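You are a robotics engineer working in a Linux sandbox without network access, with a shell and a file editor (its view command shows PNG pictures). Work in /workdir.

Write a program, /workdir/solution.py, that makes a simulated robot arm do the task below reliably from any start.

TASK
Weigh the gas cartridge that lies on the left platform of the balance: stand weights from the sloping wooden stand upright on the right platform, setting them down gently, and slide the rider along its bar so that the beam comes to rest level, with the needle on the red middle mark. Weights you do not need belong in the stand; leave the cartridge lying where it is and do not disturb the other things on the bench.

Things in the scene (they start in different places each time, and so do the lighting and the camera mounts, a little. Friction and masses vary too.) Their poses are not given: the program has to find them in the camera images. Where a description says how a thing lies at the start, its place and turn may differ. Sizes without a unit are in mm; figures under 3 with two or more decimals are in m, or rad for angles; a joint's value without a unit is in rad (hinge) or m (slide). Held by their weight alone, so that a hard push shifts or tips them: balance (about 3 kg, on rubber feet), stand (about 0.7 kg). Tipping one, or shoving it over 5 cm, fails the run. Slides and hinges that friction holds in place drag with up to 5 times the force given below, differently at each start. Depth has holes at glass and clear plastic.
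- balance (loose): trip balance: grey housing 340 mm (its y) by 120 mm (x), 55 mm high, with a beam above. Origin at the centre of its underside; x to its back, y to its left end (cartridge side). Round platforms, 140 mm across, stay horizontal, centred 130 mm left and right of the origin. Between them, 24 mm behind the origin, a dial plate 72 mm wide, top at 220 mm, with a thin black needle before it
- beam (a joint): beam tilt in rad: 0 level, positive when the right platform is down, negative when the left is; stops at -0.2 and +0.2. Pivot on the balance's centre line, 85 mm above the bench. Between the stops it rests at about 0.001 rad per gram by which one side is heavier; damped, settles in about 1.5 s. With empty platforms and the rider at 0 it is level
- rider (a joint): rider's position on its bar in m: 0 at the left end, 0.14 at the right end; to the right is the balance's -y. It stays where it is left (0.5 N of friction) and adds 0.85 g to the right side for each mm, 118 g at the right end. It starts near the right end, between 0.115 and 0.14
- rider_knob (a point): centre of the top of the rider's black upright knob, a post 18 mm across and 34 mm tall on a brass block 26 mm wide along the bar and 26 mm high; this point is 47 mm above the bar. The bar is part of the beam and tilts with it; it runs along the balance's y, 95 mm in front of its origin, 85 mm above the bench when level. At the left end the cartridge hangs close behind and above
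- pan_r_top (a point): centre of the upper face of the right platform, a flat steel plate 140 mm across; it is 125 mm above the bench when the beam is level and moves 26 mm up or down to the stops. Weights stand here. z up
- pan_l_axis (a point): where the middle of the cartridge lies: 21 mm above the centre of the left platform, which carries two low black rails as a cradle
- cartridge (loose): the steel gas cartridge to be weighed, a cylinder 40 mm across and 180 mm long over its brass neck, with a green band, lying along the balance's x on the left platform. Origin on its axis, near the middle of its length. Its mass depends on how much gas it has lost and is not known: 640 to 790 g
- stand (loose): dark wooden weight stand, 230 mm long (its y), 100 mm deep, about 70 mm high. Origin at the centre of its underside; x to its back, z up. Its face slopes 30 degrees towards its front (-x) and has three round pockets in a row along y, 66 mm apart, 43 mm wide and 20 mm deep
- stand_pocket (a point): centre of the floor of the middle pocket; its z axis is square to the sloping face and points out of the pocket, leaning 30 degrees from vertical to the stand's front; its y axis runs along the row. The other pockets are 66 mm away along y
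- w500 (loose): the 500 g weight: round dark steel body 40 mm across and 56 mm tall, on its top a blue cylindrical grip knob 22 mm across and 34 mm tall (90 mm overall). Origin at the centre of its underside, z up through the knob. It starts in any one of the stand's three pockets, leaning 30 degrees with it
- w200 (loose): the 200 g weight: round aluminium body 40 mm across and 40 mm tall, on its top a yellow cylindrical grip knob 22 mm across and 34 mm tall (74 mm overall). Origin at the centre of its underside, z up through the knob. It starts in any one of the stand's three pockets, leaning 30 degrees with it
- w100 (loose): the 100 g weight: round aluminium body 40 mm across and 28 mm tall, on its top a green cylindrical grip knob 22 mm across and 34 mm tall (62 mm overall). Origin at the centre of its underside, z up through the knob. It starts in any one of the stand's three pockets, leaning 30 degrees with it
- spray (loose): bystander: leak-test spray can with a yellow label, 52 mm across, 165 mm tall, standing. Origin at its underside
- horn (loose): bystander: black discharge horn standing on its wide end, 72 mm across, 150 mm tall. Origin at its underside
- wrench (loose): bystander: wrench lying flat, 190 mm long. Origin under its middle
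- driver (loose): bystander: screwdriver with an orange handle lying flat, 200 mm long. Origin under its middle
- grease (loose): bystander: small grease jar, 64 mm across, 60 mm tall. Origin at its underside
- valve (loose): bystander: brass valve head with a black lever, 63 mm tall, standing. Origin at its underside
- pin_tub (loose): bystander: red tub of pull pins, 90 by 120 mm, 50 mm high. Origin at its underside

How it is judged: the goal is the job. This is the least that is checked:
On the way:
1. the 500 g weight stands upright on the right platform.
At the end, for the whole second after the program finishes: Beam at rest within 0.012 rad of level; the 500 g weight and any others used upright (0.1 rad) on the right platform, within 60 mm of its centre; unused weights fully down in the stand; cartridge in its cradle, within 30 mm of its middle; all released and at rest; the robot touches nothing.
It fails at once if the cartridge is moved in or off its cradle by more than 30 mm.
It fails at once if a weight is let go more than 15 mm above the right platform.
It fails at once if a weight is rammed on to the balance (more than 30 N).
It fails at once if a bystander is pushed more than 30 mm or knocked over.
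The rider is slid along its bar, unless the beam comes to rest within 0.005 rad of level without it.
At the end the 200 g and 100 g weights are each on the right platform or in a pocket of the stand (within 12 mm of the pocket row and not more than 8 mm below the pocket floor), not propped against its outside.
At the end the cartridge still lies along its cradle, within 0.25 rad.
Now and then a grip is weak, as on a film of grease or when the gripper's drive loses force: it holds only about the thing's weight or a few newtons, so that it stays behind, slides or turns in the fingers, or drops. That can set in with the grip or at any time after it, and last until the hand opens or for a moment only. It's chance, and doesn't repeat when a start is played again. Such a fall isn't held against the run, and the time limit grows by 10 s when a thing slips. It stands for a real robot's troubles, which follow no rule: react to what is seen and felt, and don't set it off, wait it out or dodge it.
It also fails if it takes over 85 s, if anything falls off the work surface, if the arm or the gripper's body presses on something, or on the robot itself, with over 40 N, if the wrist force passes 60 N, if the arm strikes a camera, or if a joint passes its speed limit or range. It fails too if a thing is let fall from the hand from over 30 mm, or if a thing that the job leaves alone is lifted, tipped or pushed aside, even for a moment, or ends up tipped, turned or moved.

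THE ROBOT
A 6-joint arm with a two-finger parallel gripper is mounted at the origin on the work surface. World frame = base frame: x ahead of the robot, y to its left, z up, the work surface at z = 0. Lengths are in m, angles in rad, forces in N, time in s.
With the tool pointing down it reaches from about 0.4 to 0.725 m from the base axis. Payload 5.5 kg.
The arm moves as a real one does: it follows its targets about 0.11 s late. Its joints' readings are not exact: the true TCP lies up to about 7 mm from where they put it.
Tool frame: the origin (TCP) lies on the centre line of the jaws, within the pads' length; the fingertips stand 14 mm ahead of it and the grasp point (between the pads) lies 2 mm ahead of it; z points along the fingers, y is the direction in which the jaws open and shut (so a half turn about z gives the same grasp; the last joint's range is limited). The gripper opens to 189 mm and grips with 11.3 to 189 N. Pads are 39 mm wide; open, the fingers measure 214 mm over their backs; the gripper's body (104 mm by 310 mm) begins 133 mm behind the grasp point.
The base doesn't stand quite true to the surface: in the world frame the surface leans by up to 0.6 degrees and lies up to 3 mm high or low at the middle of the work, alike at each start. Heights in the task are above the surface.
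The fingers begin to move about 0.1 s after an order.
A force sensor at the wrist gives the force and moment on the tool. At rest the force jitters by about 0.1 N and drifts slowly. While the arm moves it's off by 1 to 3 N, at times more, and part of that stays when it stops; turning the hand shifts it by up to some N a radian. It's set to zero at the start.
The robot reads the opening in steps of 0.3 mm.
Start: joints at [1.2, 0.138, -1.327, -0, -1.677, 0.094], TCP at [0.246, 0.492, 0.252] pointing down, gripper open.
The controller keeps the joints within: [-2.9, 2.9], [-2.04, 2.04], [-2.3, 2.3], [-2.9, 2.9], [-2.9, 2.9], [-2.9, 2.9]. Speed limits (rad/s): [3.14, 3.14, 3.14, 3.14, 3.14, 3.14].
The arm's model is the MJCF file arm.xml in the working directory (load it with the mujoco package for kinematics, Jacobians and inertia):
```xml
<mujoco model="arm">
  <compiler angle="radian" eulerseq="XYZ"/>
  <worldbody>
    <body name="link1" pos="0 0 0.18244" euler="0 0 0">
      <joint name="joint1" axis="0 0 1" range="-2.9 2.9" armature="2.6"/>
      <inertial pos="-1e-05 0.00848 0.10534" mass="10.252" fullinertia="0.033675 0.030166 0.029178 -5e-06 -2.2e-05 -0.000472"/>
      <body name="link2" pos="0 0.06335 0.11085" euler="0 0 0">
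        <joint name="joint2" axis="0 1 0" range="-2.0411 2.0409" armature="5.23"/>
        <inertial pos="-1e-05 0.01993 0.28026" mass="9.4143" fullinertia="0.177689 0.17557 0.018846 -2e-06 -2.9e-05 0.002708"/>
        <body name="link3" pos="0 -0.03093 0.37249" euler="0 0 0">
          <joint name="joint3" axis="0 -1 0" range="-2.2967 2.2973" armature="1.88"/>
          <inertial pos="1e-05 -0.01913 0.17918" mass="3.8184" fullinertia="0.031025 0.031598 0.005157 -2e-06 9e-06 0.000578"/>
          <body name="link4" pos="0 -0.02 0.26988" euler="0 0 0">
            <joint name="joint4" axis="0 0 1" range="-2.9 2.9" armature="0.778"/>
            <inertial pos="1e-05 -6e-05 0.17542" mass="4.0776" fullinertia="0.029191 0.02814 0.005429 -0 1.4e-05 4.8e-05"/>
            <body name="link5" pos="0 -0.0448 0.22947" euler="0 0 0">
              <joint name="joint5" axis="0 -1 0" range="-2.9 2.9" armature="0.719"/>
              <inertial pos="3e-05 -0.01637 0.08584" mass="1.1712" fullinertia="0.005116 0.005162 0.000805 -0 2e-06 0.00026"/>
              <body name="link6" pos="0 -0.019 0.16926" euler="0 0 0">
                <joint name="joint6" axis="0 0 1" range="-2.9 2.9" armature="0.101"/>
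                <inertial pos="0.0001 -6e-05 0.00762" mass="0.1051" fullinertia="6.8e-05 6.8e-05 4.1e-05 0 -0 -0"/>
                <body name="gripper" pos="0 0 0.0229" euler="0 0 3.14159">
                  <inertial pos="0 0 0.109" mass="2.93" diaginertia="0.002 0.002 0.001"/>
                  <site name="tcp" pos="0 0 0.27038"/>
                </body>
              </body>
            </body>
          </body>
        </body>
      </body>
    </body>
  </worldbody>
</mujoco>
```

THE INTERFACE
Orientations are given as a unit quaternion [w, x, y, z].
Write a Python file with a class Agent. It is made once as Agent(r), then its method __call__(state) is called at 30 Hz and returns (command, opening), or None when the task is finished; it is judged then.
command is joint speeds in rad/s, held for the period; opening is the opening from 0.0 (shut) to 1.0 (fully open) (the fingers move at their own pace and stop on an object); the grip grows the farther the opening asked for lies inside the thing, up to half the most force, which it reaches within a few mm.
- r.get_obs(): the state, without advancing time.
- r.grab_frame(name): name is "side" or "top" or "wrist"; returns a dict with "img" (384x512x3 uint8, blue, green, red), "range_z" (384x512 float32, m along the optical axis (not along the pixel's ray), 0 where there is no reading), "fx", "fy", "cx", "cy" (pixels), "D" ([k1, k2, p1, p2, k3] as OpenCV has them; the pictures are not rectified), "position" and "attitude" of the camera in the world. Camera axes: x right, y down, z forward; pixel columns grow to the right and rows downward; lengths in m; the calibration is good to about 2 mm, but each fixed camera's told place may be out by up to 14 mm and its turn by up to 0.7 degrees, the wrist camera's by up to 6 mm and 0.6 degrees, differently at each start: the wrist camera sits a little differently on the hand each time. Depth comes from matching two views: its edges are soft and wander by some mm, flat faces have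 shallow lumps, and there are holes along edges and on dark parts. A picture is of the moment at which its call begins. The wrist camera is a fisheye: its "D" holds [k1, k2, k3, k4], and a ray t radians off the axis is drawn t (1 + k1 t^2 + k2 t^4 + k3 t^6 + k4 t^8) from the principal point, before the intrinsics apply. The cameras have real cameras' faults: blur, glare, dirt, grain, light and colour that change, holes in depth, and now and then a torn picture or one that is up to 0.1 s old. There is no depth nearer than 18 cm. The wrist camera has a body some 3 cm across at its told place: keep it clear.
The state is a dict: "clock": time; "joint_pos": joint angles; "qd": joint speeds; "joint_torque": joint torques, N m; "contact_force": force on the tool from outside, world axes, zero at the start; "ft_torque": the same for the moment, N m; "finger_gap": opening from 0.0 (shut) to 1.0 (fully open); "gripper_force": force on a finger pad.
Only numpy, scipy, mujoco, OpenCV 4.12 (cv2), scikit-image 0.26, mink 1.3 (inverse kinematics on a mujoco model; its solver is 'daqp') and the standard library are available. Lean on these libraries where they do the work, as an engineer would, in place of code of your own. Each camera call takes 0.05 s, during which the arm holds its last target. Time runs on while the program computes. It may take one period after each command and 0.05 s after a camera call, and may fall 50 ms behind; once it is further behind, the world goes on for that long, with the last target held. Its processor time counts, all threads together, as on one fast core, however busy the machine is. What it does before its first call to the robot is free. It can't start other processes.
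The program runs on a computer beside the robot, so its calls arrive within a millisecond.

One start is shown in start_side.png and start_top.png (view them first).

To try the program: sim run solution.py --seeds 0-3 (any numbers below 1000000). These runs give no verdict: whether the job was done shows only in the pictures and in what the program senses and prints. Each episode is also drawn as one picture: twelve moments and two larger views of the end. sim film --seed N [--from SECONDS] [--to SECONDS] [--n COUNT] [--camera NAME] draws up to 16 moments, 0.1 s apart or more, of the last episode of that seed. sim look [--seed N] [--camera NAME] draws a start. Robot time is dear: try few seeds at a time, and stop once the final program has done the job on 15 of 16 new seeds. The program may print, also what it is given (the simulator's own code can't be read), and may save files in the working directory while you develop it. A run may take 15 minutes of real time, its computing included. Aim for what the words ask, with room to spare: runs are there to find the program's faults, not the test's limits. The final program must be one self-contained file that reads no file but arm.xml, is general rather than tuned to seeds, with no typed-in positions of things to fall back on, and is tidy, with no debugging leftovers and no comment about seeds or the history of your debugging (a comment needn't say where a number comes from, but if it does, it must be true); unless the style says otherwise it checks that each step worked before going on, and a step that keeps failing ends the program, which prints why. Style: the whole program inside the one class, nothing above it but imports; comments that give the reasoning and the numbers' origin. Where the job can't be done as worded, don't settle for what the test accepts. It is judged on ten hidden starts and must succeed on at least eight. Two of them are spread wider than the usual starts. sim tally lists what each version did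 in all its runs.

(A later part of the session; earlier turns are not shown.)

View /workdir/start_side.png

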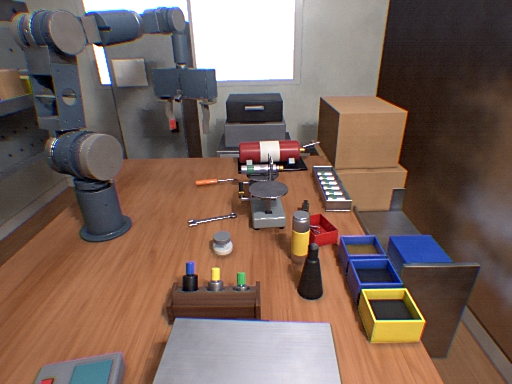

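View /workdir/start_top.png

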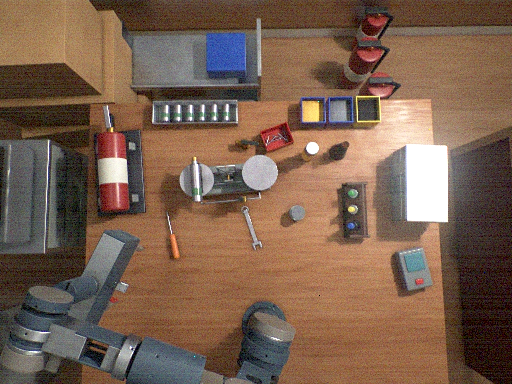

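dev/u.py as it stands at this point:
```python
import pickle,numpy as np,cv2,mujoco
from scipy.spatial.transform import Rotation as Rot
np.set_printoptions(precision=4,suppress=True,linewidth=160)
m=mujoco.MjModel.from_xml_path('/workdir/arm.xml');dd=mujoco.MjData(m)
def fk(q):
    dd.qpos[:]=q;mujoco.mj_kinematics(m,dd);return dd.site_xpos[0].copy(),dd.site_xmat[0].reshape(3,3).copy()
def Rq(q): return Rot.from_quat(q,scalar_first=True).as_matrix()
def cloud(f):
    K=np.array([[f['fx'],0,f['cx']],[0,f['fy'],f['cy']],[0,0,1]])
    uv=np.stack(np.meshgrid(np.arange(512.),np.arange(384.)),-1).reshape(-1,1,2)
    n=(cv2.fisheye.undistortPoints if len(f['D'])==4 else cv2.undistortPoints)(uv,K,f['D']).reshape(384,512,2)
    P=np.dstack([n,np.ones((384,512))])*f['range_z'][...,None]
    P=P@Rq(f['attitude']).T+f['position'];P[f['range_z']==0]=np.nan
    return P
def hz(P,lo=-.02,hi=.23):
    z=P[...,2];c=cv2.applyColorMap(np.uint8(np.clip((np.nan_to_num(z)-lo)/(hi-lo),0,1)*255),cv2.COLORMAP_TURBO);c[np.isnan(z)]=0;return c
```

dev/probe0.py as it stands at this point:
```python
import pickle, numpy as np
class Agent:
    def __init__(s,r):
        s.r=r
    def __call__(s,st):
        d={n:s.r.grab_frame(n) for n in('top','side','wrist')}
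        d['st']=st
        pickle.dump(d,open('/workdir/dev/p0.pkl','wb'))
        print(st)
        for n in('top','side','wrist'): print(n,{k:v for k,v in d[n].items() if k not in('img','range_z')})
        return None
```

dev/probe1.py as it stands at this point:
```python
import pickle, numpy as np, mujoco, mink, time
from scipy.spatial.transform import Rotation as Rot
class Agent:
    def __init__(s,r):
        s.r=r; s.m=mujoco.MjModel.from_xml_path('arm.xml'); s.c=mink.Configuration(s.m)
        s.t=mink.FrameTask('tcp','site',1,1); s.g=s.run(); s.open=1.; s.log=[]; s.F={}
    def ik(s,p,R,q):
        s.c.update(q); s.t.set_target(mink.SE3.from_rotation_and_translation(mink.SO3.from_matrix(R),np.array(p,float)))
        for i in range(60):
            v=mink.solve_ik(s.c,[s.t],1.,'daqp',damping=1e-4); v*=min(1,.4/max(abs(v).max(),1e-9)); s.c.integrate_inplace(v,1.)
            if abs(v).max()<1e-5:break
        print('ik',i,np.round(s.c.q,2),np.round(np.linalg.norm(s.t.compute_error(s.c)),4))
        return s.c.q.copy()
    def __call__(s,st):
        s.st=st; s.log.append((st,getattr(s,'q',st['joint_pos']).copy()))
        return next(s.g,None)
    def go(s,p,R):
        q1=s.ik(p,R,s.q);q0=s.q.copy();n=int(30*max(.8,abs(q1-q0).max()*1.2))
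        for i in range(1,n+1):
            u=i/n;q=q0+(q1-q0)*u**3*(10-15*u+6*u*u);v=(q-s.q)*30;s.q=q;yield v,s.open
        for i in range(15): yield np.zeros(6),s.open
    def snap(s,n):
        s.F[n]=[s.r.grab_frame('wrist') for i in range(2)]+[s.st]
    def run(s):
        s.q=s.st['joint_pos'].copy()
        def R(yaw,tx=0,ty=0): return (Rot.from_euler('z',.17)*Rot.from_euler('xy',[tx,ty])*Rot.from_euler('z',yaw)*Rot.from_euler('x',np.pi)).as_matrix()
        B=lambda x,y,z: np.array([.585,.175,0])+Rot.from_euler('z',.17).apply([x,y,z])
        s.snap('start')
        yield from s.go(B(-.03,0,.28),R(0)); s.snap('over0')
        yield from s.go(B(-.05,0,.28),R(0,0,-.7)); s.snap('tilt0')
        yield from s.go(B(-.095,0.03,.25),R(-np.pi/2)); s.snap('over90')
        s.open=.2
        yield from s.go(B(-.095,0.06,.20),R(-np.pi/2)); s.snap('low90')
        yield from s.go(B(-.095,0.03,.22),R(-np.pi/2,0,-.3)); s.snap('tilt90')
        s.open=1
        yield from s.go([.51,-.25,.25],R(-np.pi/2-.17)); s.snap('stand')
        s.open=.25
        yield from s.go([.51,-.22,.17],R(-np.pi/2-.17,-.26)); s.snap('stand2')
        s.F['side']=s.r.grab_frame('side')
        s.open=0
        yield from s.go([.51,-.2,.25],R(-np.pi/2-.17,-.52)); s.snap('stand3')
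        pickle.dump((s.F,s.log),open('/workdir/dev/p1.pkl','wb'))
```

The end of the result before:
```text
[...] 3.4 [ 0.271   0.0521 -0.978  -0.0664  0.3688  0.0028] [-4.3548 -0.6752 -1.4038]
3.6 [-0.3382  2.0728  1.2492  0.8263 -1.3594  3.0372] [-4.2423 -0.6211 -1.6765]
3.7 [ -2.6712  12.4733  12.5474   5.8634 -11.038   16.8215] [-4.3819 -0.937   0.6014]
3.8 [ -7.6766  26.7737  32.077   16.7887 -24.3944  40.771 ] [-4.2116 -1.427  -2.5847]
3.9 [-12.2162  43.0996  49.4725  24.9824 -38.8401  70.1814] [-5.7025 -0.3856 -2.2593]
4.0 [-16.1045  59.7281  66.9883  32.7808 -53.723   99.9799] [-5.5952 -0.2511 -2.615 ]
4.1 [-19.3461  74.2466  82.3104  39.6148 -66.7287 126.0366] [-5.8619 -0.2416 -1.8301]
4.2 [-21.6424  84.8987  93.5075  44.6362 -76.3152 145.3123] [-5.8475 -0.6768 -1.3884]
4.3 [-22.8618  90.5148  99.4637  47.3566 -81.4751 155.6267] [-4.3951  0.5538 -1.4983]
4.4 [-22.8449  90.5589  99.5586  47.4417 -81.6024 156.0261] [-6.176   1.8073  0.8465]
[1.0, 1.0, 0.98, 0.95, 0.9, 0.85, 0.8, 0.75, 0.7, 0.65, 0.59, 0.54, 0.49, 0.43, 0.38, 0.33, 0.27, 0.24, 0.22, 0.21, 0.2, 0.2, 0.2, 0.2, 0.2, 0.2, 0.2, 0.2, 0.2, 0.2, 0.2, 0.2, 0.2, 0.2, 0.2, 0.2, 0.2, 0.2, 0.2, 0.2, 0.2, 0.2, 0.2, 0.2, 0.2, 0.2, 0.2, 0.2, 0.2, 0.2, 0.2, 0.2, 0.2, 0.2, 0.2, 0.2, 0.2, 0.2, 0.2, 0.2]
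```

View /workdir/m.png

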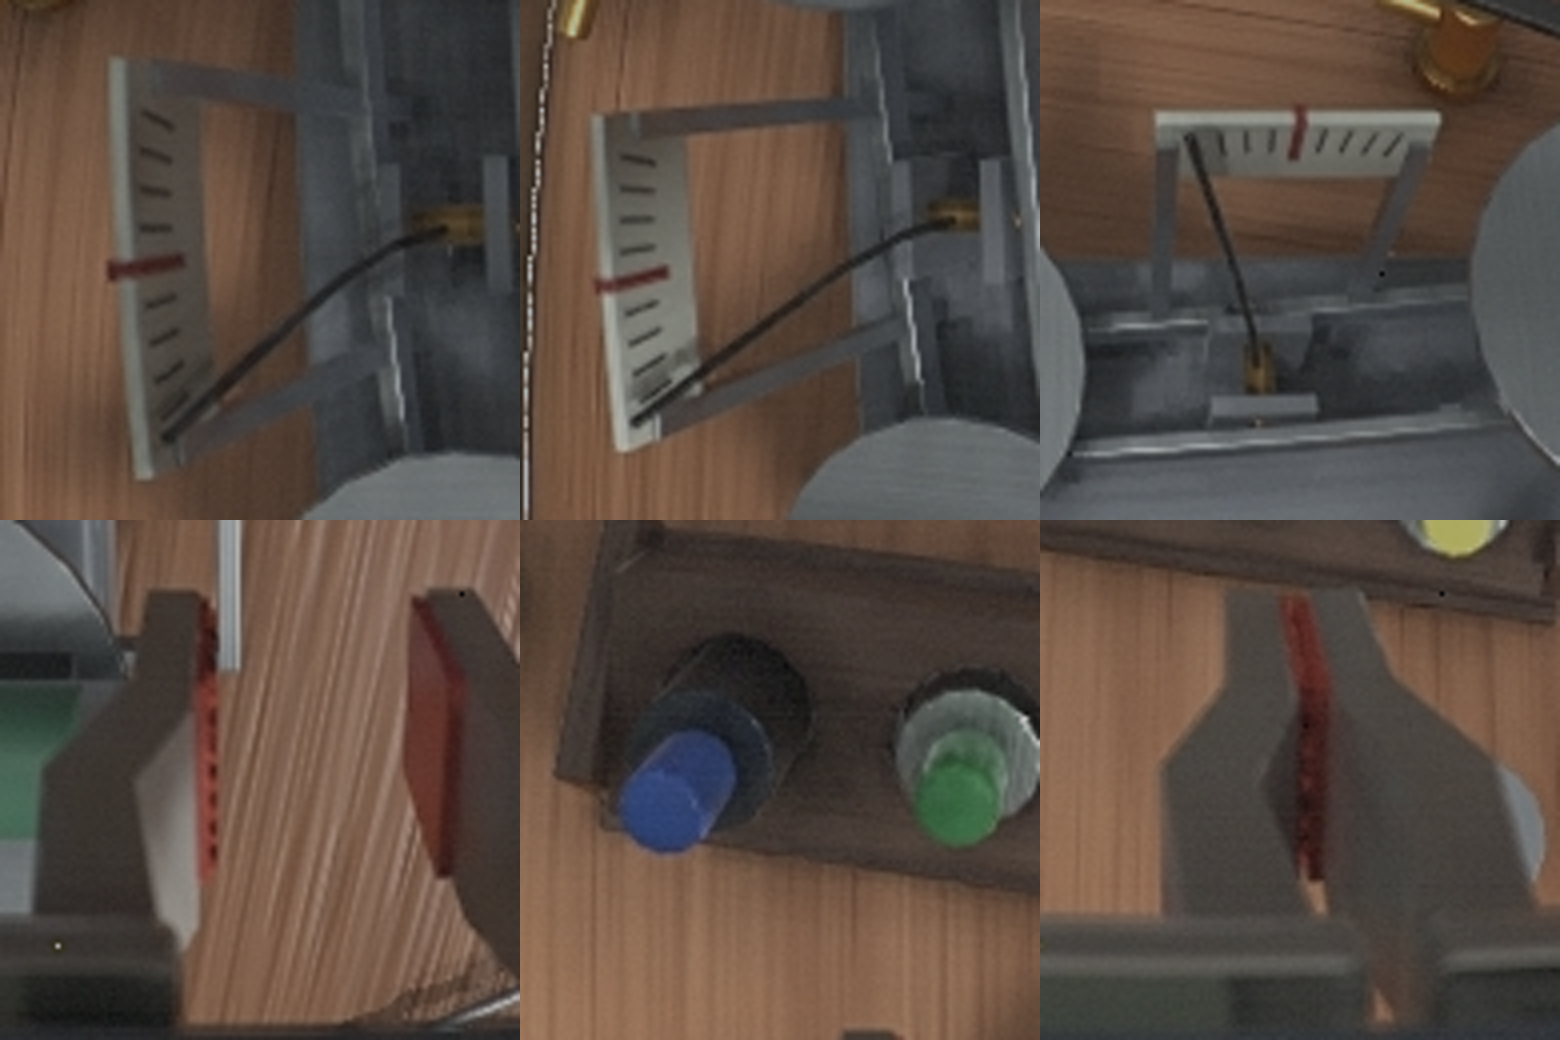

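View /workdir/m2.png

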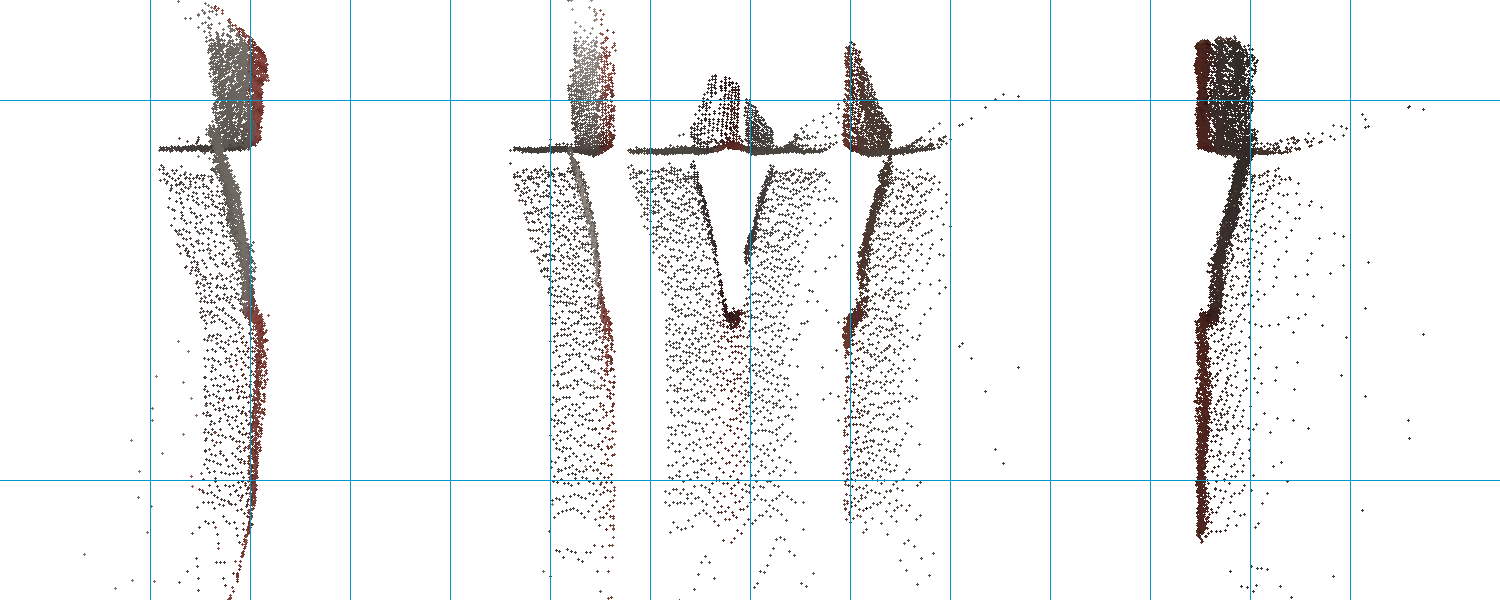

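```bash
cd /workdir; cat > solution.py <<'E'
import itertools
from types import SimpleNamespace

import cv2
import mink
import mujoco
import numpy as np
from scipy.interpolate import CubicSpline
from scipy.optimize import least_squares
from scipy.spatial.transform import Rotation, Slerp


class Agent:
    """Weighs the cartridge on the trip balance."""

    DT = 1 / 30
    UP = np.array([0.0, 0.0, 1.0])

    # Gripper, from the task.
    STROKE, TIP, PAD_HALF, FINGER = 0.189, 0.014, 0.0195, 0.0125
    PAD_HEEL = -0.033
    GAP_FREE = 0.044
    GAP_GRIP = 0.012

    # Balance, from the task.
    ARM, PAN_R, PAN_Z, PIVOT_Z, STOP = 0.130, 0.070, 0.125, 0.085, 0.2
    BAR_X, POST_R, POST_TOP, TRAVEL = -0.095, 0.009, 0.047, 0.14
    RAD_PER_G, G_PER_M = 0.001, 850.0
    RIDER_ZERO_Y = 0.085
    LEVEL = 0.003

    # Weights, from the task.
    BODY_R, KNOB_R, KNOB_H = 0.020, 0.011, 0.034
    BODY_H = {500: 0.056, 200: 0.040, 100: 0.028}
    HUE = {500: (100, 130), 200: (21, 40), 100: (48, 88)}

    class Abort(Exception):
        """A step that cannot be made to work."""

    def __init__(self, r):
        self.robot = r
        self.config = mink.Configuration(mujoco.MjModel.from_xml_path("arm.xml"))
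        self.task = mink.FrameTask("tcp", "site", position_cost=1.0, orientation_cost=1.0)
        self.q_max = self.config.model.jnt_range[:, 1] - 0.06
        self.rays = {}
        self.camera_shift = np.zeros(3)
        self.gap = self.STROKE
        self.lost_at = None
        self.placed = {}
        self.state = self.q = None
        self.steps = self.job()

    def __call__(self, state):
        self.state = state
        if self.q is None:
            self.q = np.array(state["joint_pos"])
        try:
            speed = next(self.steps)
        except StopIteration:
            return None
        except self.Abort as why:
            self.say(f"giving up: {why}")
            return None
        self.q = self.q + speed * self.DT
        return speed, self.gap / self.STROKE

    def say(self, text):
        print(f"[{self.state['clock']:5.1f} s] {text}")

    # ------------------------------------------------------------------ the job

    def job(self):
        self.survey()
        self.calibrate_camera()
        self.gap = self.GAP_FREE
        yield from self.find_balance()

        yield from self.transfer(500)
        tilt = yield from self.read_beam()
        wanted = self.rider - (tilt + 100 * self.RAD_PER_G) / (self.RAD_PER_G * self.G_PER_M)
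        second = 100 if wanted < (self.TRAVEL + 100 / self.G_PER_M) / 2 else 200
        self.say(f"beam at {tilt:+.4f} rad: the {second} g weight is needed")
        yield from self.transfer(second)

        tilt = yield from self.level_beam()
        grams = sum(self.placed) + self.rider * self.G_PER_M - tilt / self.RAD_PER_G
        self.say(f"beam level ({tilt:+.4f} rad): the cartridge weighs {grams:.0f} g")

    def transfer(self, grams):
        """Get one weight, from wherever it is, to stand on the right platform."""
        hint = self.stand
        for _ in range(5):
            weight, view = yield from self.search(grams, hint)
            if self.on_platform(weight, view):
                break
            plan = self.plan_transfer(weight, view)
            hint = weight.base
            if not (yield from self.pick(weight, plan)):
                continue
            hint = yield from self.place(grams, plan)
            view = yield from self.look()
            weight = self.find_weight(grams, view, hint, 0.1)
            if weight and self.on_platform(weight, view):
                break
        else:
            raise self.Abort(f"the {grams} g weight could not be stood on the platform")
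        self.placed[grams] = weight
        self.balance_cloud = self.obstacles(view)
        self.say(f"the {grams} g weight stands on the platform")

    def search(self, grams, hint):
        """Look for a weight at the hint, then around it, and wait until it lies still."""
        for offset in ((0, 0), (0, 0.2), (0, -0.2), (-0.15, 0), (0.15, 0)):
            spot = np.append(hint[:2] + offset, 0.0)
            spot *= np.clip(np.linalg.norm(spot), 0.4, 0.68) / np.linalg.norm(spot)
            yield from self.fly(self.downward(spot + [0, 0, 0.26], self.stand_yaw))
            last = None
            for _ in range(8):
                view = yield from self.look()
                weight = self.find_weight(grams, view, spot, 0.4)
                if weight is None:
                    break
                resting = hint is self.stand or last and np.linalg.norm(last.base - weight.base) < 0.004
                if resting:
                    return weight, view
                last = weight
                yield from self.wait(0.2)
        raise self.Abort(f"the {grams} g weight is nowhere to be seen at rest")

    def pick(self, weight, plan):
        """Grip the knob and lift a little; True if the weight came along."""
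        yield from self.move(plan.hover)
        view = yield from self.look()
        closer = self.fit_weight(weight, view.points)
        if closer.support < 100 or np.linalg.norm(self.knob(closer) - self.knob(weight)) > 0.012:
            self.say("the weight is not where it was")
            return False
        grasp = self.shifted(plan.grasp, self.knob(closer) - self.knob(weight))
        yield from self.move(self.shifted(grasp, plan.hover[:3, 3] - plan.grasp[:3, 3]))
        if (yield from self.move(grasp, 0.12, self.touch(8.0))):
            yield from self.settle()
            yield from self.jaws(self.GAP_GRIP)
            if self.holding():
                before = self.in_hand(self.carried(closer, np.linalg.inv(grasp)), (yield from self.look()))
                yield from self.move(self.shifted(grasp, 0.012 * plan.way_out), 0.06)
                self.held = self.in_hand(before, (yield from self.look()))
                if self.holding() and np.linalg.norm(self.knob(self.held) - self.knob(before)) < 0.004:
                    yield from self.move(self.shifted(grasp, 0.04 * plan.way_out), 0.12)
                    return True
                yield from self.move(grasp, 0.06, self.touch(8.0))
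        self.say(f"the grip on the {weight.grams} g weight failed")
        yield from self.jaws(self.GAP_FREE)
        yield from self.move(plan.hover, 0.15)
        return False

    def place(self, grams, plan):
        """Carry the held weight to its spot and set it down; returns where to look for it."""
        self.lost_at = None
        for pose in plan.carry:
            yield from self.move(pose, 0.3, self.watch_load)
            if self.lost_at is not None:
                return (yield from self.dropped(grams))

        for _ in range(3):
            view = yield from self.look()
            if not self.holding():
                return (yield from self.dropped(grams))
            self.held = self.in_hand(self.held, view)
            height = self.pan_height(view, -1)
            if height is None:
                raise self.Abort("the right platform is not to be seen")
            spot = plan.spot + (height - view.height(plan.spot)) * self.UP
            pose = self.upright(self.held, self.tcp()[:3, :3], spot)
            turn = Rotation.from_matrix(pose[:3, :3].T @ self.tcp()[:3, :3]).magnitude()
            if turn < 0.1:
                break
            self.say("the weight has turned in the fingers")
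            yield from self.move(self.shifted(pose, 0.035 * self.UP), 0.15)

        yield from self.move(self.shifted(pose, 0.005 * self.UP), 0.1, self.touch(8.0))
        yield from self.wait(0.25)
        sink = min(0.8 * grams * self.RAD_PER_G * self.ARM, 0.02)
        yield from self.move(self.shifted(pose, -sink * self.UP), 0.03,
                             self.touch(max(0.0098 * grams * 0.9, 2.5)))
        yield from self.wait(0.15)
        yield from self.jaws(self.GAP_FREE)
        yield from self.move(self.shifted(pose, 0.08 * self.UP), 0.2)
        return spot

    def dropped(self, grams):
        self.say(f"the {grams} g weight has slipped out")
        self.gap = self.GAP_FREE
        yield from self.wait(0.3)
        return self.tcp()[:3, 3] if self.lost_at is None else self.lost_at

    def level_beam(self):
        """Push the rider with the back of the shut fingers until the beam rests level."""
        self.gap = 0.0
        lookout = self.downward(self.on_balance(self.BAR_X, 0, 0.20), self.yaw)
        yield from self.fly(lookout)
        slack = 0.0
        for _ in range(5):
            tilt = yield from self.read_beam()
            self.find_rider(self.view, tilt)
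            self.say(f"beam at {tilt:+.4f} rad, rider at {1000 * self.rider:.1f} mm")
            if abs(tilt) < self.LEVEL:
                return tilt
            goal = np.clip(self.rider - tilt / (self.RAD_PER_G * self.G_PER_M), 0, self.TRAVEL)
            way = np.sign(self.rider - goal)

            def beside(rider, clear, z):
                y = self.RIDER_ZERO_Y - rider - way * (self.POST_R + self.FINGER + clear)
                return self.downward(self.on_balance(self.BAR_X - 0.008, y, z + self.TIP), self.yaw)

            low = self.PIVOT_Z + self.POST_TOP - 0.021
            yield from self.move(beside(self.rider, 0.012, low + 0.04), 0.25)
            if (yield from self.move(beside(self.rider, 0.012, low), 0.1, self.touch(6.0))):
                yield from self.move(beside(goal, -slack, low), 0.08, self.touch(10.0))
                yield from self.settle()
            yield from self.move(self.shifted(self.tcp(), -way * 0.008 * self.balance_axes[:, 1]), 0.1)
            yield from self.move(self.shifted(self.tcp(), 0.04 * self.UP), 0.2)
            yield from self.move(lookout)
        raise self.Abort("the beam could not be levelled")

    # ------------------------------------------------------------------ planning

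    def plan_transfer(self, weight, view):
        """Choose a grasp and a way to the platform that the arm reaches and that hit nothing."""
        seen = self.obstacles(view)
        seen = seen[self.surface_distance(weight, seen) > 0.009]
        known = self.balance_cloud[self.surface_distance(weight, self.balance_cloud) > 0.009]
        cloud = np.vstack([seen, known])
        here = self.tcp()
        lean = np.arccos(weight.axis[2])
        way_out = weight.axis if lean < 0.8 else self.UP
        for grasp in self.grasps(weight):
            hover = self.shifted(grasp, -0.06 * grasp[:3, 2])
            if not self.clear([here, hover, grasp], seen, self.GAP_FREE):
                continue
            out = self.shifted(grasp, 0.04 * way_out)
            reach = self.trace(self.q, [hover, grasp, out])
            if reach is None:
                continue
            held = self.carried(weight, np.linalg.inv(grasp))
            for spot, yaw in itertools.product(self.spots(), (0, 0.5, -0.5, 1.0, -1.0, 1.6, -1.6, 2.3, -2.3, 3.1)):
                down = self.upright(held, Rotation.from_rotvec(yaw * self.UP).as_matrix()
                                    @ self.upright(held, grasp[:3, :3], spot)[:3, :3], spot)
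                if not self.clear([down], cloud, self.GAP_FREE):
                    continue
                for lift in (0.035, 0.07, 0.125):
                    over = self.shifted(down, lift * self.UP)
                    top = self.upright(held, grasp[:3, :3], np.append(out[:2, 3], spot[2] + lift))
                    carry = [top, over] + [self.shifted(down, 0.035 * self.UP)] * (lift > 0.035)
                    if self.clear([out] + carry, cloud, 2 * self.KNOB_R, held):
                        if self.trace(reach[-1], carry + [self.shifted(down, -0.02 * self.UP)]) is None:
                            break
                        return SimpleNamespace(hover=hover, grasp=grasp, way_out=way_out,
                                               carry=carry, spot=spot)
        raise self.Abort(f"no free way to take the {weight.grams} g weight")

    def grasps(self, weight):
        """Tool poses that grip the knob, best first."""
        axis, here = weight.axis, self.tcp()
        lean = np.arccos(axis[2])
        if lean > 0.25:
            level = np.cross(self.UP, axis) / np.sin(lean)
            jaws = [level, -level]
        else:
            jaws = [np.cross(axis, [np.cos(a), np.sin(a), 0]) for a in np.arange(12) * np.pi / 6]
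        options = []
        for jaw, pitch in itertools.product(jaws, np.radians(np.arange(-75, 76, 15))):
            jaw = jaw / np.linalg.norm(jaw)
            z = Rotation.from_rotvec(pitch * jaw).apply(-axis)
            slant = np.arccos(-z[2])
            if slant > 0.9:
                continue
            corner = min(self.PAD_HALF * abs(np.sin(pitch)), 0.0167 * abs(np.tan(pitch)))
            tip = weight.base + (self.BODY_H[weight.grams] + 0.005 + corner) * axis
            pose = self.frame(np.column_stack([np.cross(jaw, z), jaw, z]), tip - self.TIP * z)
            turn = Rotation.from_matrix(here[:3, :3].T @ pose[:3, :3]).magnitude()
            options.append((slant ** 2 + pitch ** 2 + 0.1 * turn, pose))
        return [pose for _, pose in sorted(options, key=lambda option: option[0])]

    def spots(self):
        """Places on the right platform, best first."""
        z = self.PAN_Z - self.ARM * np.sin(self.tilt)
        ring = [self.on_balance(0.03 * np.sin(a), -self.ARM + 0.03 * np.cos(a), z)
                for a in np.radians([0, 45, -45, 90, -90, 135, -135, 180])]
        if not self.placed:
            return [ring[0], ring[-1]]
        return sorted(ring, key=lambda p: -np.linalg.norm(p - self.placed[500].base))[:2]

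    def upright(self, held, rotation, spot):
        """The tool pose nearest to `rotation` that stands the held weight on `spot`."""
        rotation = Rotation.align_vectors(self.UP, rotation @ held.axis)[0].as_matrix() @ rotation
        return self.frame(rotation, spot - rotation @ held.base)

    def clear(self, poses, cloud, gap, held=None):
        """Whether the hand, and the weight in it, pass through the poses without meeting the cloud."""
        back = gap / 2 + self.FINGER
        boxes = ((self.PAD_HALF + 0.003, back + 0.003, -0.035, self.TIP + 0.002),
                 (self.PAD_HALF + 0.006, back + 0.015, -0.105, -0.035),
                 (0.045, back + 0.06, -0.131, -0.105),
                 (0.052 + 0.012, 0.155 + 0.015, -0.55, -0.131 + 0.012),
                 (0.125, 0.055, -0.27, -0.195))
        for pose in [poses[0]] + self.between(poses, 0.03, 0.2):
            local = (cloud - pose[:3, 3]) @ pose[:3, :3]
            x, y, z = abs(local[:, 0]), abs(local[:, 1]), local[:, 2]
            hits = sum(np.count_nonzero((x < hx) & (y < hy) & (z > z0) & (z < z1)) for hx, hy, z0, z1 in boxes)
            if held and pose is not poses[0]:
                near = local[(x < 0.12) & (y < 0.04)]
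                hits += np.count_nonzero(self.surface_distance(held, near) < 0.01)
            if hits > 3:
                return False
        return True

    # ------------------------------------------------------------------ seeing

    def capture(self, name):
        """Colour and world points of a still scene: the median of three pictures."""
        frames = [self.robot.grab_frame(name) for _ in range(3)]
        shot = frames[-1]

        def median(key):
            a, b, c = (frame[key] for frame in frames)
            return np.maximum(np.minimum(a, b), np.minimum(np.maximum(a, b), c))

        depth, image = median("range_z"), median("img")
        if name not in self.rays:
            matrix = np.array([[shot["fx"], 0, shot["cx"]], [0, shot["fy"], shot["cy"]], [0, 0, 1]])
            pixels = np.indices(depth.shape, dtype=float)[::-1].reshape(2, -1).T[:, None].copy()
            undistort = cv2.fisheye.undistortPoints if name == "wrist" else cv2.undistortPoints
            rays = undistort(pixels, matrix, np.asarray(shot["D"], float))[:, 0]
            self.rays[name] = np.column_stack([rays, np.ones(len(rays))])
        hand = self.tcp(self.state["joint_pos"])
        eye = shot["position"] + (hand[:3, :3] @ self.camera_shift if name == "wrist" else 0)
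        turn = Rotation.from_quat(shot["attitude"], scalar_first=True).as_matrix()
        spread = cv2.dilate(depth, None) - cv2.erode(np.where(depth > 0, depth, np.float32(9)), None)
        valid = (depth > 0) & (spread < 0.05 * depth)
        points = (self.rays[name][valid.ravel()] * depth[valid][:, None]) @ turn.T + eye
        hsv = cv2.cvtColor(cv2.blur(image, (3, 3)), cv2.COLOR_BGR2HSV)

        ground = points[::23]
        ground = ground[abs(ground[:, 2]) < 0.035]
        if len(ground) < 100:
            raise self.Abort(f"the {name} camera does not see the bench")
        design = np.column_stack([ground[:, :2], np.ones(len(ground))])
        plane = np.array([0, 0, np.median(ground[:, 2])])
        for band in (0.015, 0.008, 0.004, 0.003):
            flat = abs(ground[:, 2] - design @ plane) < band
            plane = np.linalg.lstsq(design[flat], ground[flat, 2], rcond=None)[0]
        return SimpleNamespace(points=points, hsv=hsv[valid], valid=valid, eye=eye, hand=hand,
                               height=lambda p: p[..., 2] - p[..., :2] @ plane[:2] - plane[2])

    def look(self):
        yield from self.settle()
        self.view = self.capture("wrist")
        return self.view

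    def obstacles(self, view):
        """A thinned cloud of what stands on the bench, without the fingers."""
        points = view.points[::5]
        local = (points - view.hand[:3, 3]) @ view.hand[:3, :3]
        fingers = (abs(local[:, 0]) < 0.04) & (abs(local[:, 1]) < 0.06) & (local[:, 2] < self.TIP + 0.012)
        return points[(view.height(points) > 0.008) & ~fingers]

    def survey(self):
        """Find balance and stand roughly, by matching their outlines to the top camera's heights."""
        view = self.capture("top")
        cell, corner, shape = 0.006, np.array([0.1, -0.75]), (145, 250)
        index = np.floor((view.points[:, :2] - corner) / cell).astype(int)
        inside = ((index >= 0) & (index < shape)).all(axis=1)
        index = tuple(index[inside].T)
        z, value = np.full(shape, np.nan), np.full(shape, np.nan)
        np.fmax.at(z, index, view.height(view.points[inside]))
        value[index] = view.hsv[inside, 2]
        dark = value < 0.7 * np.median(value[abs(z) < 0.01])
        centres = corner + cell * (np.moveaxis(np.indices(shape), 0, -1) + 0.5)
        reachable = abs(np.linalg.norm(centres, axis=-1) - 0.58) < 0.24
        u, v = (np.indices((71, 71)) - 35) * cell

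        def match(parts, yaws):
            best = (0, None, None)
            for yaw in yaws:
                x, y = u * np.cos(yaw) + v * np.sin(yaw), v * np.cos(yaw) - u * np.sin(yaw)
                score = reachable * np.mean([
                    cv2.filter2D(np.float32(layer), -1, np.float32(area(x, y) / area(x, y).sum()),
                                 borderType=cv2.BORDER_CONSTANT) for layer, area in parts], axis=0)
                at = np.unravel_index(score.argmax(), shape)
                if score[at] > best[0]:
                    best = (score[at], np.append(centres[at], 0.0), yaw)
            return best

        drop = self.ARM * np.sin(self.STOP)
        score, self.origin, self.yaw = match((
            (abs(z - self.PAN_Z - drop) < 0.015, lambda x, y: np.hypot(x, y + self.ARM) < self.PAN_R),
            (abs(z - self.PAN_Z + drop) < 0.015,
             lambda x, y: (np.hypot(x, y - self.ARM) < self.PAN_R) & (abs(y - self.ARM) > 0.025)),
            (z < 0.02, lambda x, y: (abs(abs(x) - 0.1) < 0.02) & (abs(y) < 0.08))), np.radians(np.arange(-90, 91, 6)))
        if score < 0.5:
            raise self.Abort("the balance is not to be seen")
        self.say(f"balance {score:.2f} {self.origin} {self.yaw:.2f}")
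        score, self.stand, yaw = match((
            (abs(z - 0.065) < 0.04, lambda x, y: (abs(x) < 0.05) & (abs(y) < 0.115)),
            (dark, lambda x, y: (abs(x) < 0.05) & (abs(y) < 0.115)),
            (z < 0.02, lambda x, y: abs(np.maximum(abs(x) - 0.05, abs(y) - 0.115) - 0.02) < 0.012)),
            np.radians(np.arange(0, 180, 7.5)))
        if score < 0.5:
            raise self.Abort("the stand is not to be seen")
        away = (self.stand - self.origin)[:2] @ [np.cos(yaw), np.sin(yaw)] > 0
        self.stand_yaw = yaw if away else yaw - np.pi
        self.say(f"stand {score:.2f} {self.stand} {self.stand_yaw:.2f}")

    def calibrate_camera(self):
        """Correct the wrist camera's told place by where it sees the open fingers."""
        view = self.capture("wrist")
        local = (view.points - view.hand[:3, 3]) @ view.hand[:3, :3]
        red = (np.abs(view.hsv[:, 0].astype(int) - 90) > 80) & (view.hsv[:, 1] > 110)
        half = self.state["finger_gap"] * self.STROKE / 2
        errors = []
        for side in (1, -1):
            finger = (local[:, 2] < 0.03) & (abs(side * local[:, 1] - half) < 0.03)
            x, y, z = local[finger].T
            pad = abs(z + 0.012) < 0.012
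            if pad.sum() < 50 or red[finger].sum() < 50:
                raise self.Abort("the wrist camera does not see the fingers")
            flank = np.percentile(x[pad], 85)
            face = np.median(y[pad & (x < flank - 0.008) & (x > flank - 0.03)])
            heel = np.percentile(z[red[finger]], 8)
            errors.append([flank - self.PAD_HALF, face - side * half, heel - self.PAD_HEEL])
        self.camera_shift = -np.mean(errors, axis=0)
        self.say(f"camera {np.round(errors, 4).tolist()}")

    def find_balance(self):
        """Fix the balance's pose from the rims of its platforms."""
        yield from self.move(self.downward(self.on_balance(-0.07, 0, 0.27), self.yaw))
        self.tilt = -self.STOP
        view = yield from self.look()
        self.fit_balance(view, 0.04)
        self.tilt = self.beam_tilt(view)
        self.find_rider(view, self.tilt)
        self.balance_cloud = self.obstacles(view)
        self.say(f"balance {self.origin} {self.yaw:.3f} tilt {self.tilt:.4f} rider {self.rider:.4f}")

    def fit_balance(self, view, doubt):
        centres = []
        for side in (1, -1):
            z = self.PAN_Z + side * self.ARM * np.sin(self.tilt)
            centre = self.on_balance(0, side * self.ARM, z)[:2]
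            near = np.linalg.norm(view.points[:, :2] - centre, axis=1) < self.PAN_R + doubt
            face = view.points[near & (abs(view.height(view.points) - z) < 0.004), :2]
            if len(face) < 500:
                raise self.Abort("a platform of the balance is not to be seen")
            for radius in (self.PAN_R + doubt, self.PAN_R + 0.015, self.PAN_R + 0.006):
                inner = face[np.linalg.norm(face - centre, axis=1) < radius]
                sector = np.int_(np.arctan2(*(inner - centre).T) * 12 + 38)
                distance = np.linalg.norm(inner - centre, axis=1)
                rim = np.array([inner[sector == s][distance[sector == s].argmax()] for s in np.unique(sector)])
                centre = least_squares(lambda c: np.linalg.norm(rim - c, axis=1) - self.PAN_R,
                                       centre, loss="cauchy", f_scale=0.002).x
            centres.append(centre)
        across = centres[0] - centres[1]
        if abs(np.linalg.norm(across) - 2 * self.ARM * np.cos(self.tilt)) > 0.012:
            raise self.Abort("the platforms seen do not fit the balance")
        self.say(f"span {np.linalg.norm(across) - 2 * self.ARM * np.cos(self.tilt):.4f}")
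        self.yaw = np.arctan2(-across[0], across[1])
        self.origin = np.append(np.mean(centres, axis=0), 0.0)
        self.origin[2] = -view.height(self.origin)

    @property
    def balance_axes(self):
        return Rotation.from_rotvec(self.yaw * self.UP).as_matrix()

    def on_balance(self, x, y, z):
        return self.origin + self.balance_axes @ [x, y, z]

    def pan_height(self, view, side):
        """Height over the bench of the left (1) or right (-1) platform; None if it is hidden."""
        x, y, _ = ((view.points - self.on_balance(0, side * self.ARM, 0)) @ self.balance_axes).T
        z = view.height(view.points)
        z = z[(np.hypot(x, y) < self.PAN_R - 0.01) & (abs(z - self.PAN_Z) < 0.032) & ((side < 0) | (abs(y) > 0.03))]
        if len(z) < 300:
            return None
        counts, edges = np.histogram(z, 32)
        level = edges[counts.argmax()]
        for _ in range(3):
            level = z[abs(z - level) < 0.003].mean()
        return level

    def beam_tilt(self, view):
        left, right = self.pan_height(view, 1), self.pan_height(view, -1)
        if right is None:
            raise self.Abort("the right platform is not to be seen")
        self.say(f"pans {left} {right}")
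        return np.arcsin((self.PAN_Z - right if left is None else (left - right) / 2) / self.ARM)

    def read_beam(self):
        """The beam's tilt once it has come to rest."""
        self.tilt = self.beam_tilt((yield from self.look()))
        for _ in range(12):
            yield from self.wait(0.2)
            last, self.tilt = self.tilt, self.beam_tilt((yield from self.look()))
            if abs(self.tilt - last) < 0.001:
                return self.tilt
        raise self.Abort("the beam does not come to rest")

    def find_rider(self, view, tilt):
        x, y, _ = ((view.points - self.origin) @ self.balance_axes).T
        z = view.height(view.points) - self.PIVOT_Z
        along, above = y * np.cos(tilt) - z * np.sin(tilt), y * np.sin(tilt) + z * np.cos(tilt)
        rider = self.RIDER_ZERO_Y - along
        top = (abs(x - self.BAR_X) < 0.016) & (abs(above - self.POST_TOP) < 0.005) & \
              (rider > -0.012) & (rider < self.TRAVEL + 0.02)
        if top.sum() < 20:
            raise self.Abort("the rider is not to be seen")
        top &= abs(rider - np.median(rider[top])) < 0.014
        self.rider = np.mean(np.percentile(rider[top], [5, 95]))
        self.say(f"rider {self.rider:.4f} n {top.sum()} x {x[top].mean():.4f} z {above[top].mean():.4f}")

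    def find_weight(self, grams, view, around, radius):
        """The weight in any attitude, found by its knob's colour and checked by its shape; or None."""
        low, high = self.HUE[grams]
        hue, saturation, value = view.hsv.T
        mask = np.zeros(view.valid.shape, np.uint8)
        mask[view.valid] = (hue >= low) & (hue <= high) & (saturation > 70) & (value > 25)
        labels = cv2.connectedComponents(cv2.morphologyEx(mask, cv2.MORPH_CLOSE, None))[1][view.valid]
        axes = [Rotation.from_euler("yz", [lean, turn], degrees=True).apply(self.UP)
                for lean, step in ((0, 360), (30, 45), (60, 30), (90, 20)) for turn in range(0, 360, step)]
        height = view.height(view.points)
        found = []
        for label in np.flatnonzero(np.bincount(labels)[1:] > 40) + 1:
            blob = view.points[labels == label]
            centre = np.median(blob, axis=0)
            if np.linalg.norm((centre - around)[:2]) > radius or \
                    not 0.008 < np.percentile(np.linalg.norm(blob - centre, axis=1), 90) < 0.028:
                continue
            near = view.points[(np.linalg.norm(view.points - centre, axis=1) < 0.075) & (height > 0.006)]
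            centre += 0.009 * (centre - view.eye) / np.linalg.norm(centre - view.eye)
            guesses = [self.weight(grams, centre - (self.BODY_H[grams] + self.KNOB_H / 2) * a, a) for a in axes]
            guesses.sort(key=lambda w: -self.support(w, near[::3], 0.004))
            for guess in guesses[:3]:
                fit = self.fit_weight(guess, near)
                on_knob = np.mean((abs(self.surface_distance(fit, blob)) < 0.003) &
                                  ((blob - fit.base) @ fit.axis > self.BODY_H[grams] - 0.002))
                if on_knob > 0.7 and fit.support > 1.3 * on_knob * len(blob):
                    found.append(fit)
        return max(found, key=lambda w: w.support, default=None)

    @staticmethod
    def weight(grams, base, axis):
        return SimpleNamespace(grams=grams, base=base, axis=axis / np.linalg.norm(axis), support=0)

    def carried(self, weight, pose):
        return self.weight(weight.grams, pose[:3, :3] @ weight.base + pose[:3, 3], pose[:3, :3] @ weight.axis)

    def knob(self, weight):
        return weight.base + (self.BODY_H[weight.grams] + self.KNOB_H / 2) * weight.axis

    def surface_distance(self, weight, points):
        """Signed distance of points from the weight: a body and a knob, both cylinders."""
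        offset = points - weight.base
        along = offset @ weight.axis
        radial = np.sqrt(np.maximum(np.einsum("ij,ij->i", offset, offset) - along ** 2, 0))
        body = self.BODY_H[weight.grams]
        distances = []
        for radius, length in ((self.BODY_R, body), (self.KNOB_R, body + self.KNOB_H)):
            a, b = radial - radius, abs(along - length / 2) - length / 2
            distances.append(np.minimum(np.maximum(a, b), 0) + np.hypot(np.maximum(a, 0), np.maximum(b, 0)))
        return np.minimum(*distances)

    def support(self, weight, points, band):
        """How many points lie on the weight's upper part, less those that lie inside it."""
        distance = self.surface_distance(weight, points)
        upper = (points - weight.base) @ weight.axis > 0.022
        return np.count_nonzero(upper & (abs(distance) < band)) - np.count_nonzero(distance < -2 * band)

    def fit_weight(self, guess, points):
        """Refine a weight's pose against the points near it."""
        points = points[np.linalg.norm(points - self.knob(guess), axis=1) < 0.09]
        grams, reach, fit = guess.grams, self.BODY_H[guess.grams] + self.KNOB_H / 2, guess
        for band in (0.009, 0.004):
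            near = points[(abs(self.surface_distance(fit, points)) < band) & ((points - fit.base) @ fit.axis > 0.022)]
            if len(near) < 30:
                return self.weight(grams, guess.base, guess.axis)
            near = near[::len(near) // 400 + 1]
            knob, axis, sideways = self.knob(fit), fit.axis, np.linalg.svd(fit.axis[None])[2][1:]

            def moved(p):
                turned = axis + p[3:] @ sideways / 0.03
                turned /= np.linalg.norm(turned)
                return self.weight(grams, knob + p[:3] - reach * turned, turned)

            fit = moved(least_squares(lambda p: self.surface_distance(moved(p), near), np.zeros(5),
                                      loss="soft_l1", f_scale=0.001, x_scale=0.003, max_nfev=12, ftol=1e-3).x)
        fit.support = self.support(fit, points, 0.002)
        return fit

    def in_hand(self, expected, view):
        """The held weight's pose in the tool frame; it may have slid or swung between the pads."""
        local = (view.points - view.hand[:3, 3]) @ view.hand[:3, :3]
        fingers = (abs(local[:, 0]) < self.PAD_HALF + 0.003) & (abs(local[:, 1]) > self.KNOB_R - 0.002) & \
                  (local[:, 2] < self.TIP + 0.002)
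        local = local[~fingers & (abs(local[:, 1]) < 0.024) & (np.linalg.norm(local, axis=1) < 0.11)]
        guesses = []
        for swing, slide in itertools.product(np.radians(np.arange(-60, 61, 10)), np.arange(0, 0.026, 0.005)):
            turn = Rotation.from_rotvec([0, swing, 0]).as_matrix()
            pivot = self.knob(expected)
            axis = turn @ expected.axis
            guesses.append(self.weight(expected.grams, pivot + turn @ (expected.base - pivot) - slide * axis, axis))
        guesses.sort(key=lambda w: -self.support(w, local[::4], 0.003))
        fit = max((self.fit_weight(g, local) for g in (expected, *guesses[:2])), key=lambda w: w.support)
        self.say(f"in hand knob {np.round(self.knob(fit), 4)} axis {np.round(fit.axis, 3)} n {fit.support}")
        return fit

    def on_platform(self, weight, view):
        height = self.pan_height(view, -1)
        off_centre = np.linalg.norm((weight.base - self.on_balance(0, -self.ARM, 0))[:2])
        self.say(f"check pan {height} base {view.height(weight.base):.4f} off {off_centre:.4f} axis {np.round(weight.axis, 3)} n {weight.support}")
        return height is not None and abs(view.height(weight.base) - height) < 0.006 and \
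            off_centre < 0.052 and weight.axis[2] > np.cos(0.15)

    # ------------------------------------------------------------------ moving

    @staticmethod
    def frame(rotation, position):
        pose = np.eye(4)
        pose[:3, :3], pose[:3, 3] = rotation, position
        return pose

    def shifted(self, pose, offset):
        return self.frame(pose[:3, :3], pose[:3, 3] + offset)

    def downward(self, position, yaw):
        """Tool pointing down, with its x axis, the camera's side, heading along yaw."""
        return self.frame(Rotation.from_euler("xz", [np.pi, yaw]).as_matrix(), position)

    def tcp(self, q=None):
        """The tool's pose at the joint angles given, or at the present target."""
        self.config.update(self.q if q is None else np.asarray(q))
        return self.config.get_transform_frame_to_world("tcp", "site").as_matrix()

    def between(self, poses, step, turn_step):
        """Closely spaced poses on the straight lines that join the poses, without the first."""
        path = []
        for a, b in itertools.pairwise(poses):
            turns = Rotation.from_matrix([a[:3, :3], b[:3, :3]])
            shift = b[:3, 3] - a[:3, 3]
            count = int(max(np.linalg.norm(shift) / step, (turns[0].inv() * turns[1]).magnitude() / turn_step)) + 1
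            shares = np.arange(1, count + 1) / count
            path += [self.frame(turn, a[:3, 3] + share * shift)
                     for share, turn in zip(shares, Slerp([0, 1], turns)(shares).as_matrix())]
        return path

    def trace(self, q, poses):
        """Joint angles along straight lines from q through the poses; None if the arm cannot follow."""
        path = [q]
        for pose in self.between([self.tcp(q)] + poses, 0.04, 0.2):
            self.task.set_target(mink.SE3.from_matrix(pose))
            for _ in range(8):
                step = mink.solve_ik(self.config, [self.task], 1.0, "daqp", damping=1e-6)
                self.config.integrate_inplace(step, 1.0)
                if abs(step).max() < 2e-3:
                    break
            q = self.config.q
            if np.linalg.norm(self.task.compute_error(self.config)) > 5e-4 or \
                    (abs(q) > self.q_max).any() or abs(q - path[-1]).max() > 0.6:
                return None
            path.append(q)
        return np.array(path)

    def move(self, pose, speed=0.5, stop=None):
        """Move the tool in a straight line; False if `stop` ended the move early."""
        path = self.trace(self.q, [pose])
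        if path is None:
            raise self.Abort(f"the arm cannot reach {np.round(pose[:3, 3], 3)}")
        length = np.linalg.norm(pose[:3, 3] - self.tcp()[:3, 3])
        return (yield from self.follow(path, length / speed, stop))

    def follow(self, path, time, stop=None):
        sweep = abs(np.diff(path, axis=0)).max() * (len(path) - 1)
        time = max(1.57 * time, 1.57 * sweep / 1.6, np.sqrt(1.2 * sweep), 0.2)
        count = int(time / self.DT) + 1
        shares = (1 - np.cos(np.pi * np.arange(1, count + 1) / count)) / 2
        crash = self.touch(30.0)
        for q in CubicSpline(np.linspace(0, 1, len(path)), path)(shares):
            if crash():
                raise self.Abort("the hand ran into something")
            if stop and stop():
                yield (self.state["joint_pos"] - self.q) / self.DT
                return False
            yield (q - self.q) / self.DT
        return True

    def fly(self, pose):
        """Go to a pose by way of a height above everything on the bench."""
        here = self.tcp()
        if here[2, 3] < 0.25:
            yield from self.move(self.shifted(here, (0.26 - here[2, 3]) * self.UP))
        high = self.shifted(pose, max(0.26 - pose[2, 3], 0) * self.UP)
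        yield from self.move(high)
        if high[2, 3] > pose[2, 3]:
            yield from self.move(pose)

    def wait(self, time):
        for _ in range(round(time / self.DT)):
            yield np.zeros(6)

    def settle(self):
        """Wait for the lagging arm to come within 1.5 mrad of its target."""
        for _ in range(25):
            yield np.zeros(6)
            if abs(self.state["joint_pos"] - self.q).max() < 0.0015:
                return

    def jaws(self, gap):
        self.gap = gap
        yield from self.wait(0.45)

    def holding(self):
        return abs(self.state["finger_gap"] * self.STROKE - 2 * self.KNOB_R) < 0.004

    def watch_load(self):
        if self.lost_at is None and not self.holding():
            self.lost_at = self.tcp(self.state["joint_pos"])[:3, 3]
        return False

    def touch(self, limit):
        """A test for the wrist force having changed by `limit` from what it is now."""
        zero = np.array(self.state["contact_force"])
        return lambda: np.linalg.norm(self.state["contact_force"] - zero) > limit
E
cat > dev/rec.py <<'E'


import pickle, os, time, traceback
_Base = Agent
class _R:
    def __init__(s, r, a): s.r=r; s.a=a; s.frames=[]
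    def grab_frame(s, n):
        f=s.r.grab_frame(n); s.frames.append((n,f,s.a.state)); return f
    def get_obs(s): return s.r.get_obs()
class Agent(_Base):
    def __init__(s, r):
        super().__init__(_R(r,s)); s.log=[]; s.msgs=[]
    def say(s,t):
        s.msgs.append((s.state['clock'],len(s.robot.frames),t)); super().say(t)
    def __call__(s, st):
        try: o=super().__call__(st)
        except Exception: print(traceback.format_exc()); o=None
        s.log.append((st,s.q.copy(),s.gap))
        if o is None:
            pickle.dump((s.robot.frames,s.log,s.msgs),open('/workdir/dev/rec/%d_%d.pkl'%(time.time(),os.getpid()),'wb'))
        return o
E
mkdir -p dev/rec; cat > dev/off.py <<'E'
import sys;sys.path.insert(0,'/workdir')
import os;os.chdir('/workdir')
from u import *
from solution import Agent
import time
class Fake:
    def __init__(s): s.f={}
    def grab_frame(s,n): s.f[n].append(s.f[n].pop(0)); return s.f[n][-1]
def mk():
    return Agent(Fake())
def feed(a,n,fr,st):
    a.robot.f[n]=list(fr);a.state=st;a.q=np.array(st['joint_pos'])
E
cd dev; cat > t.py <<'E'
from off import *
d=pickle.load(open('dev/p0.pkl','rb'));F,log=pickle.load(open('dev/p1.pkl','rb'))
a=mk();feed(a,'top',[d['top']],d['st']);feed(a,'wrist',[d['wrist']],d['st'])
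def T(f,*x):
    t=time.process_time();o=f(*x);print('   ',f.__name__,round(time.process_time()-t,3));return o
T(a.survey);T(a.calibrate_camera)
def V(n): feed(a,'wrist',F[n][:2],F[n][2]);return a.capture('wrist')
v=T(V,'over0');a.tilt=-.2;T(a.fit_balance,v,.04);print(a.origin,a.yaw,a.beam_tilt(v));a.find_rider(v,-.2);a.balance_cloud=a.obstacles(v)
L=(v.points-a.origin)@a.balance_axes;k=(L[:,2]>.125)&(abs(L[:,1]-.128)<.02)&(L[:,2]<.15);print('cart x',np.percentile(L[k,0],[.2,99.8]))
for n in('stand','stand2','stand3'):
  v=V(n)
  for g in(500,200,100):
    w=T(a.find_weight,g,v,a.stand,.4);print(n,w)
    if n=='stand2':
        p=T(a.plan_transfer,w,v);print(p.grasp,p.carry[-1],len(p.carry))
E
python t.py
```

```text
[  0.0 s] balance 0.84 [0.589 0.171 0.   ] 0.21
[  0.0 s] stand 0.90 [ 0.511 -0.303  0.   ] -1.70
    survey 0.72
[  0.0 s] camera [[-0.0034, -0.0039, 0.0009], [-0.0037, -0.0041, -0.0011]]
    calibrate_camera 0.074
    V 0.047
[  1.6 s] span 0.0002
    fit_balance 0.172
[  1.6 s] pans 0.09967529166145109 0.15139273909182188
[0.6055 0.1563 0.0029] 0.180913509960596 -0.2002488960589621
[  1.6 s] rider 0.1271 n 34 x -0.0880 z 0.0464
cart x [-0.0802  0.0924]
    find_weight 0.187
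stand namespace(grams=500, base=array([ 0.5884, -0.3337,  0.0383]), axis=array([0.0822, 0.4915, 0.867 ]), support=np.int64(1078))
    find_weight 0.184
stand namespace(grams=200, base=array([ 0.4574, -0.3136,  0.0366]), axis=array([0.0831, 0.4631, 0.8824]), support=np.int64(967))
    find_weight 0.052
stand namespace(grams=100, base=array([ 0.5241, -0.3244,  0.0375]), axis=array([0.0589, 0.4973, 0.8656]), support=np.int64(793))
    find_weight 0.293
stand2 namespace(grams=500, base=array([ 0.5893, -0.3324,  0.0379]), axis=array([0.0794, 0.4747, 0.8766]), support=np.int64(1453))
    plan_transfer 0.071
[[-0.1603 -0.9863 -0.0393  0.5951]
 [-0.9579  0.165  -0.2347 -0.298 ]
 [ 0.238   0.     -0.9713  0.1089]
 [ 0.      0.      0.      1.    ]] [[ 0.3169 -0.9447 -0.0849  0.6247]
 [-0.9125 -0.328   0.2445  0.0545]
 [-0.2588  0.     -0.9659  0.2677]
 [ 0.      0.      0.      1.    ]] 2
    find_weight 0.05
stand2 namespace(grams=200, base=array([ 0.4575, -0.315 ,  0.0379]), axis=array([0.0857, 0.5144, 0.8532]), support=np.int64(1210))
    plan_transfer 0.041
[[-0.1575 -0.9864 -0.0465  0.4624]
 [-0.9461  0.1642 -0.2791 -0.2856]
 [ 0.2829  0.     -0.9591  0.0936]
 [ 0.      0.      0.      1.    ]] [[ 0.716  -0.6712 -0.1919  0.6262]
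 [-0.6483 -0.7413  0.1737  0.0555]
 [-0.2588  0.     -0.9659  0.2517]
 [ 0.      0.      0.      1.    ]] 2
    find_weight 0.046
stand2 None
Traceback (most recent call last):
  File "/workdir/dev/t.py", line 15, in <module>
    p=T(a.plan_transfer,w,v);print(p.grasp,p.carry[-1],len(p.carry))
  File "/workdir/dev/t.py", line 5, in T
    t=time.process_time();o=f(*x);print('   ',f.__name__,round(time.process_time()-t,3));return o
                            ~^^^^
  File "/workdir/solution.py", line 230, in plan_transfer
    seen = seen[self.surface_distance(weight, seen) > 0.009]
                ~~~~~~~~~~~~~~~~~~~~~^^^^^^^^^^^^^^
  File "/workdir/solution.py", line 561, in surface_distance
    offset = points - weight.base
                      ^^^^^^^^^^^
AttributeError: 'NoneType' object has no attribute 'base'
```

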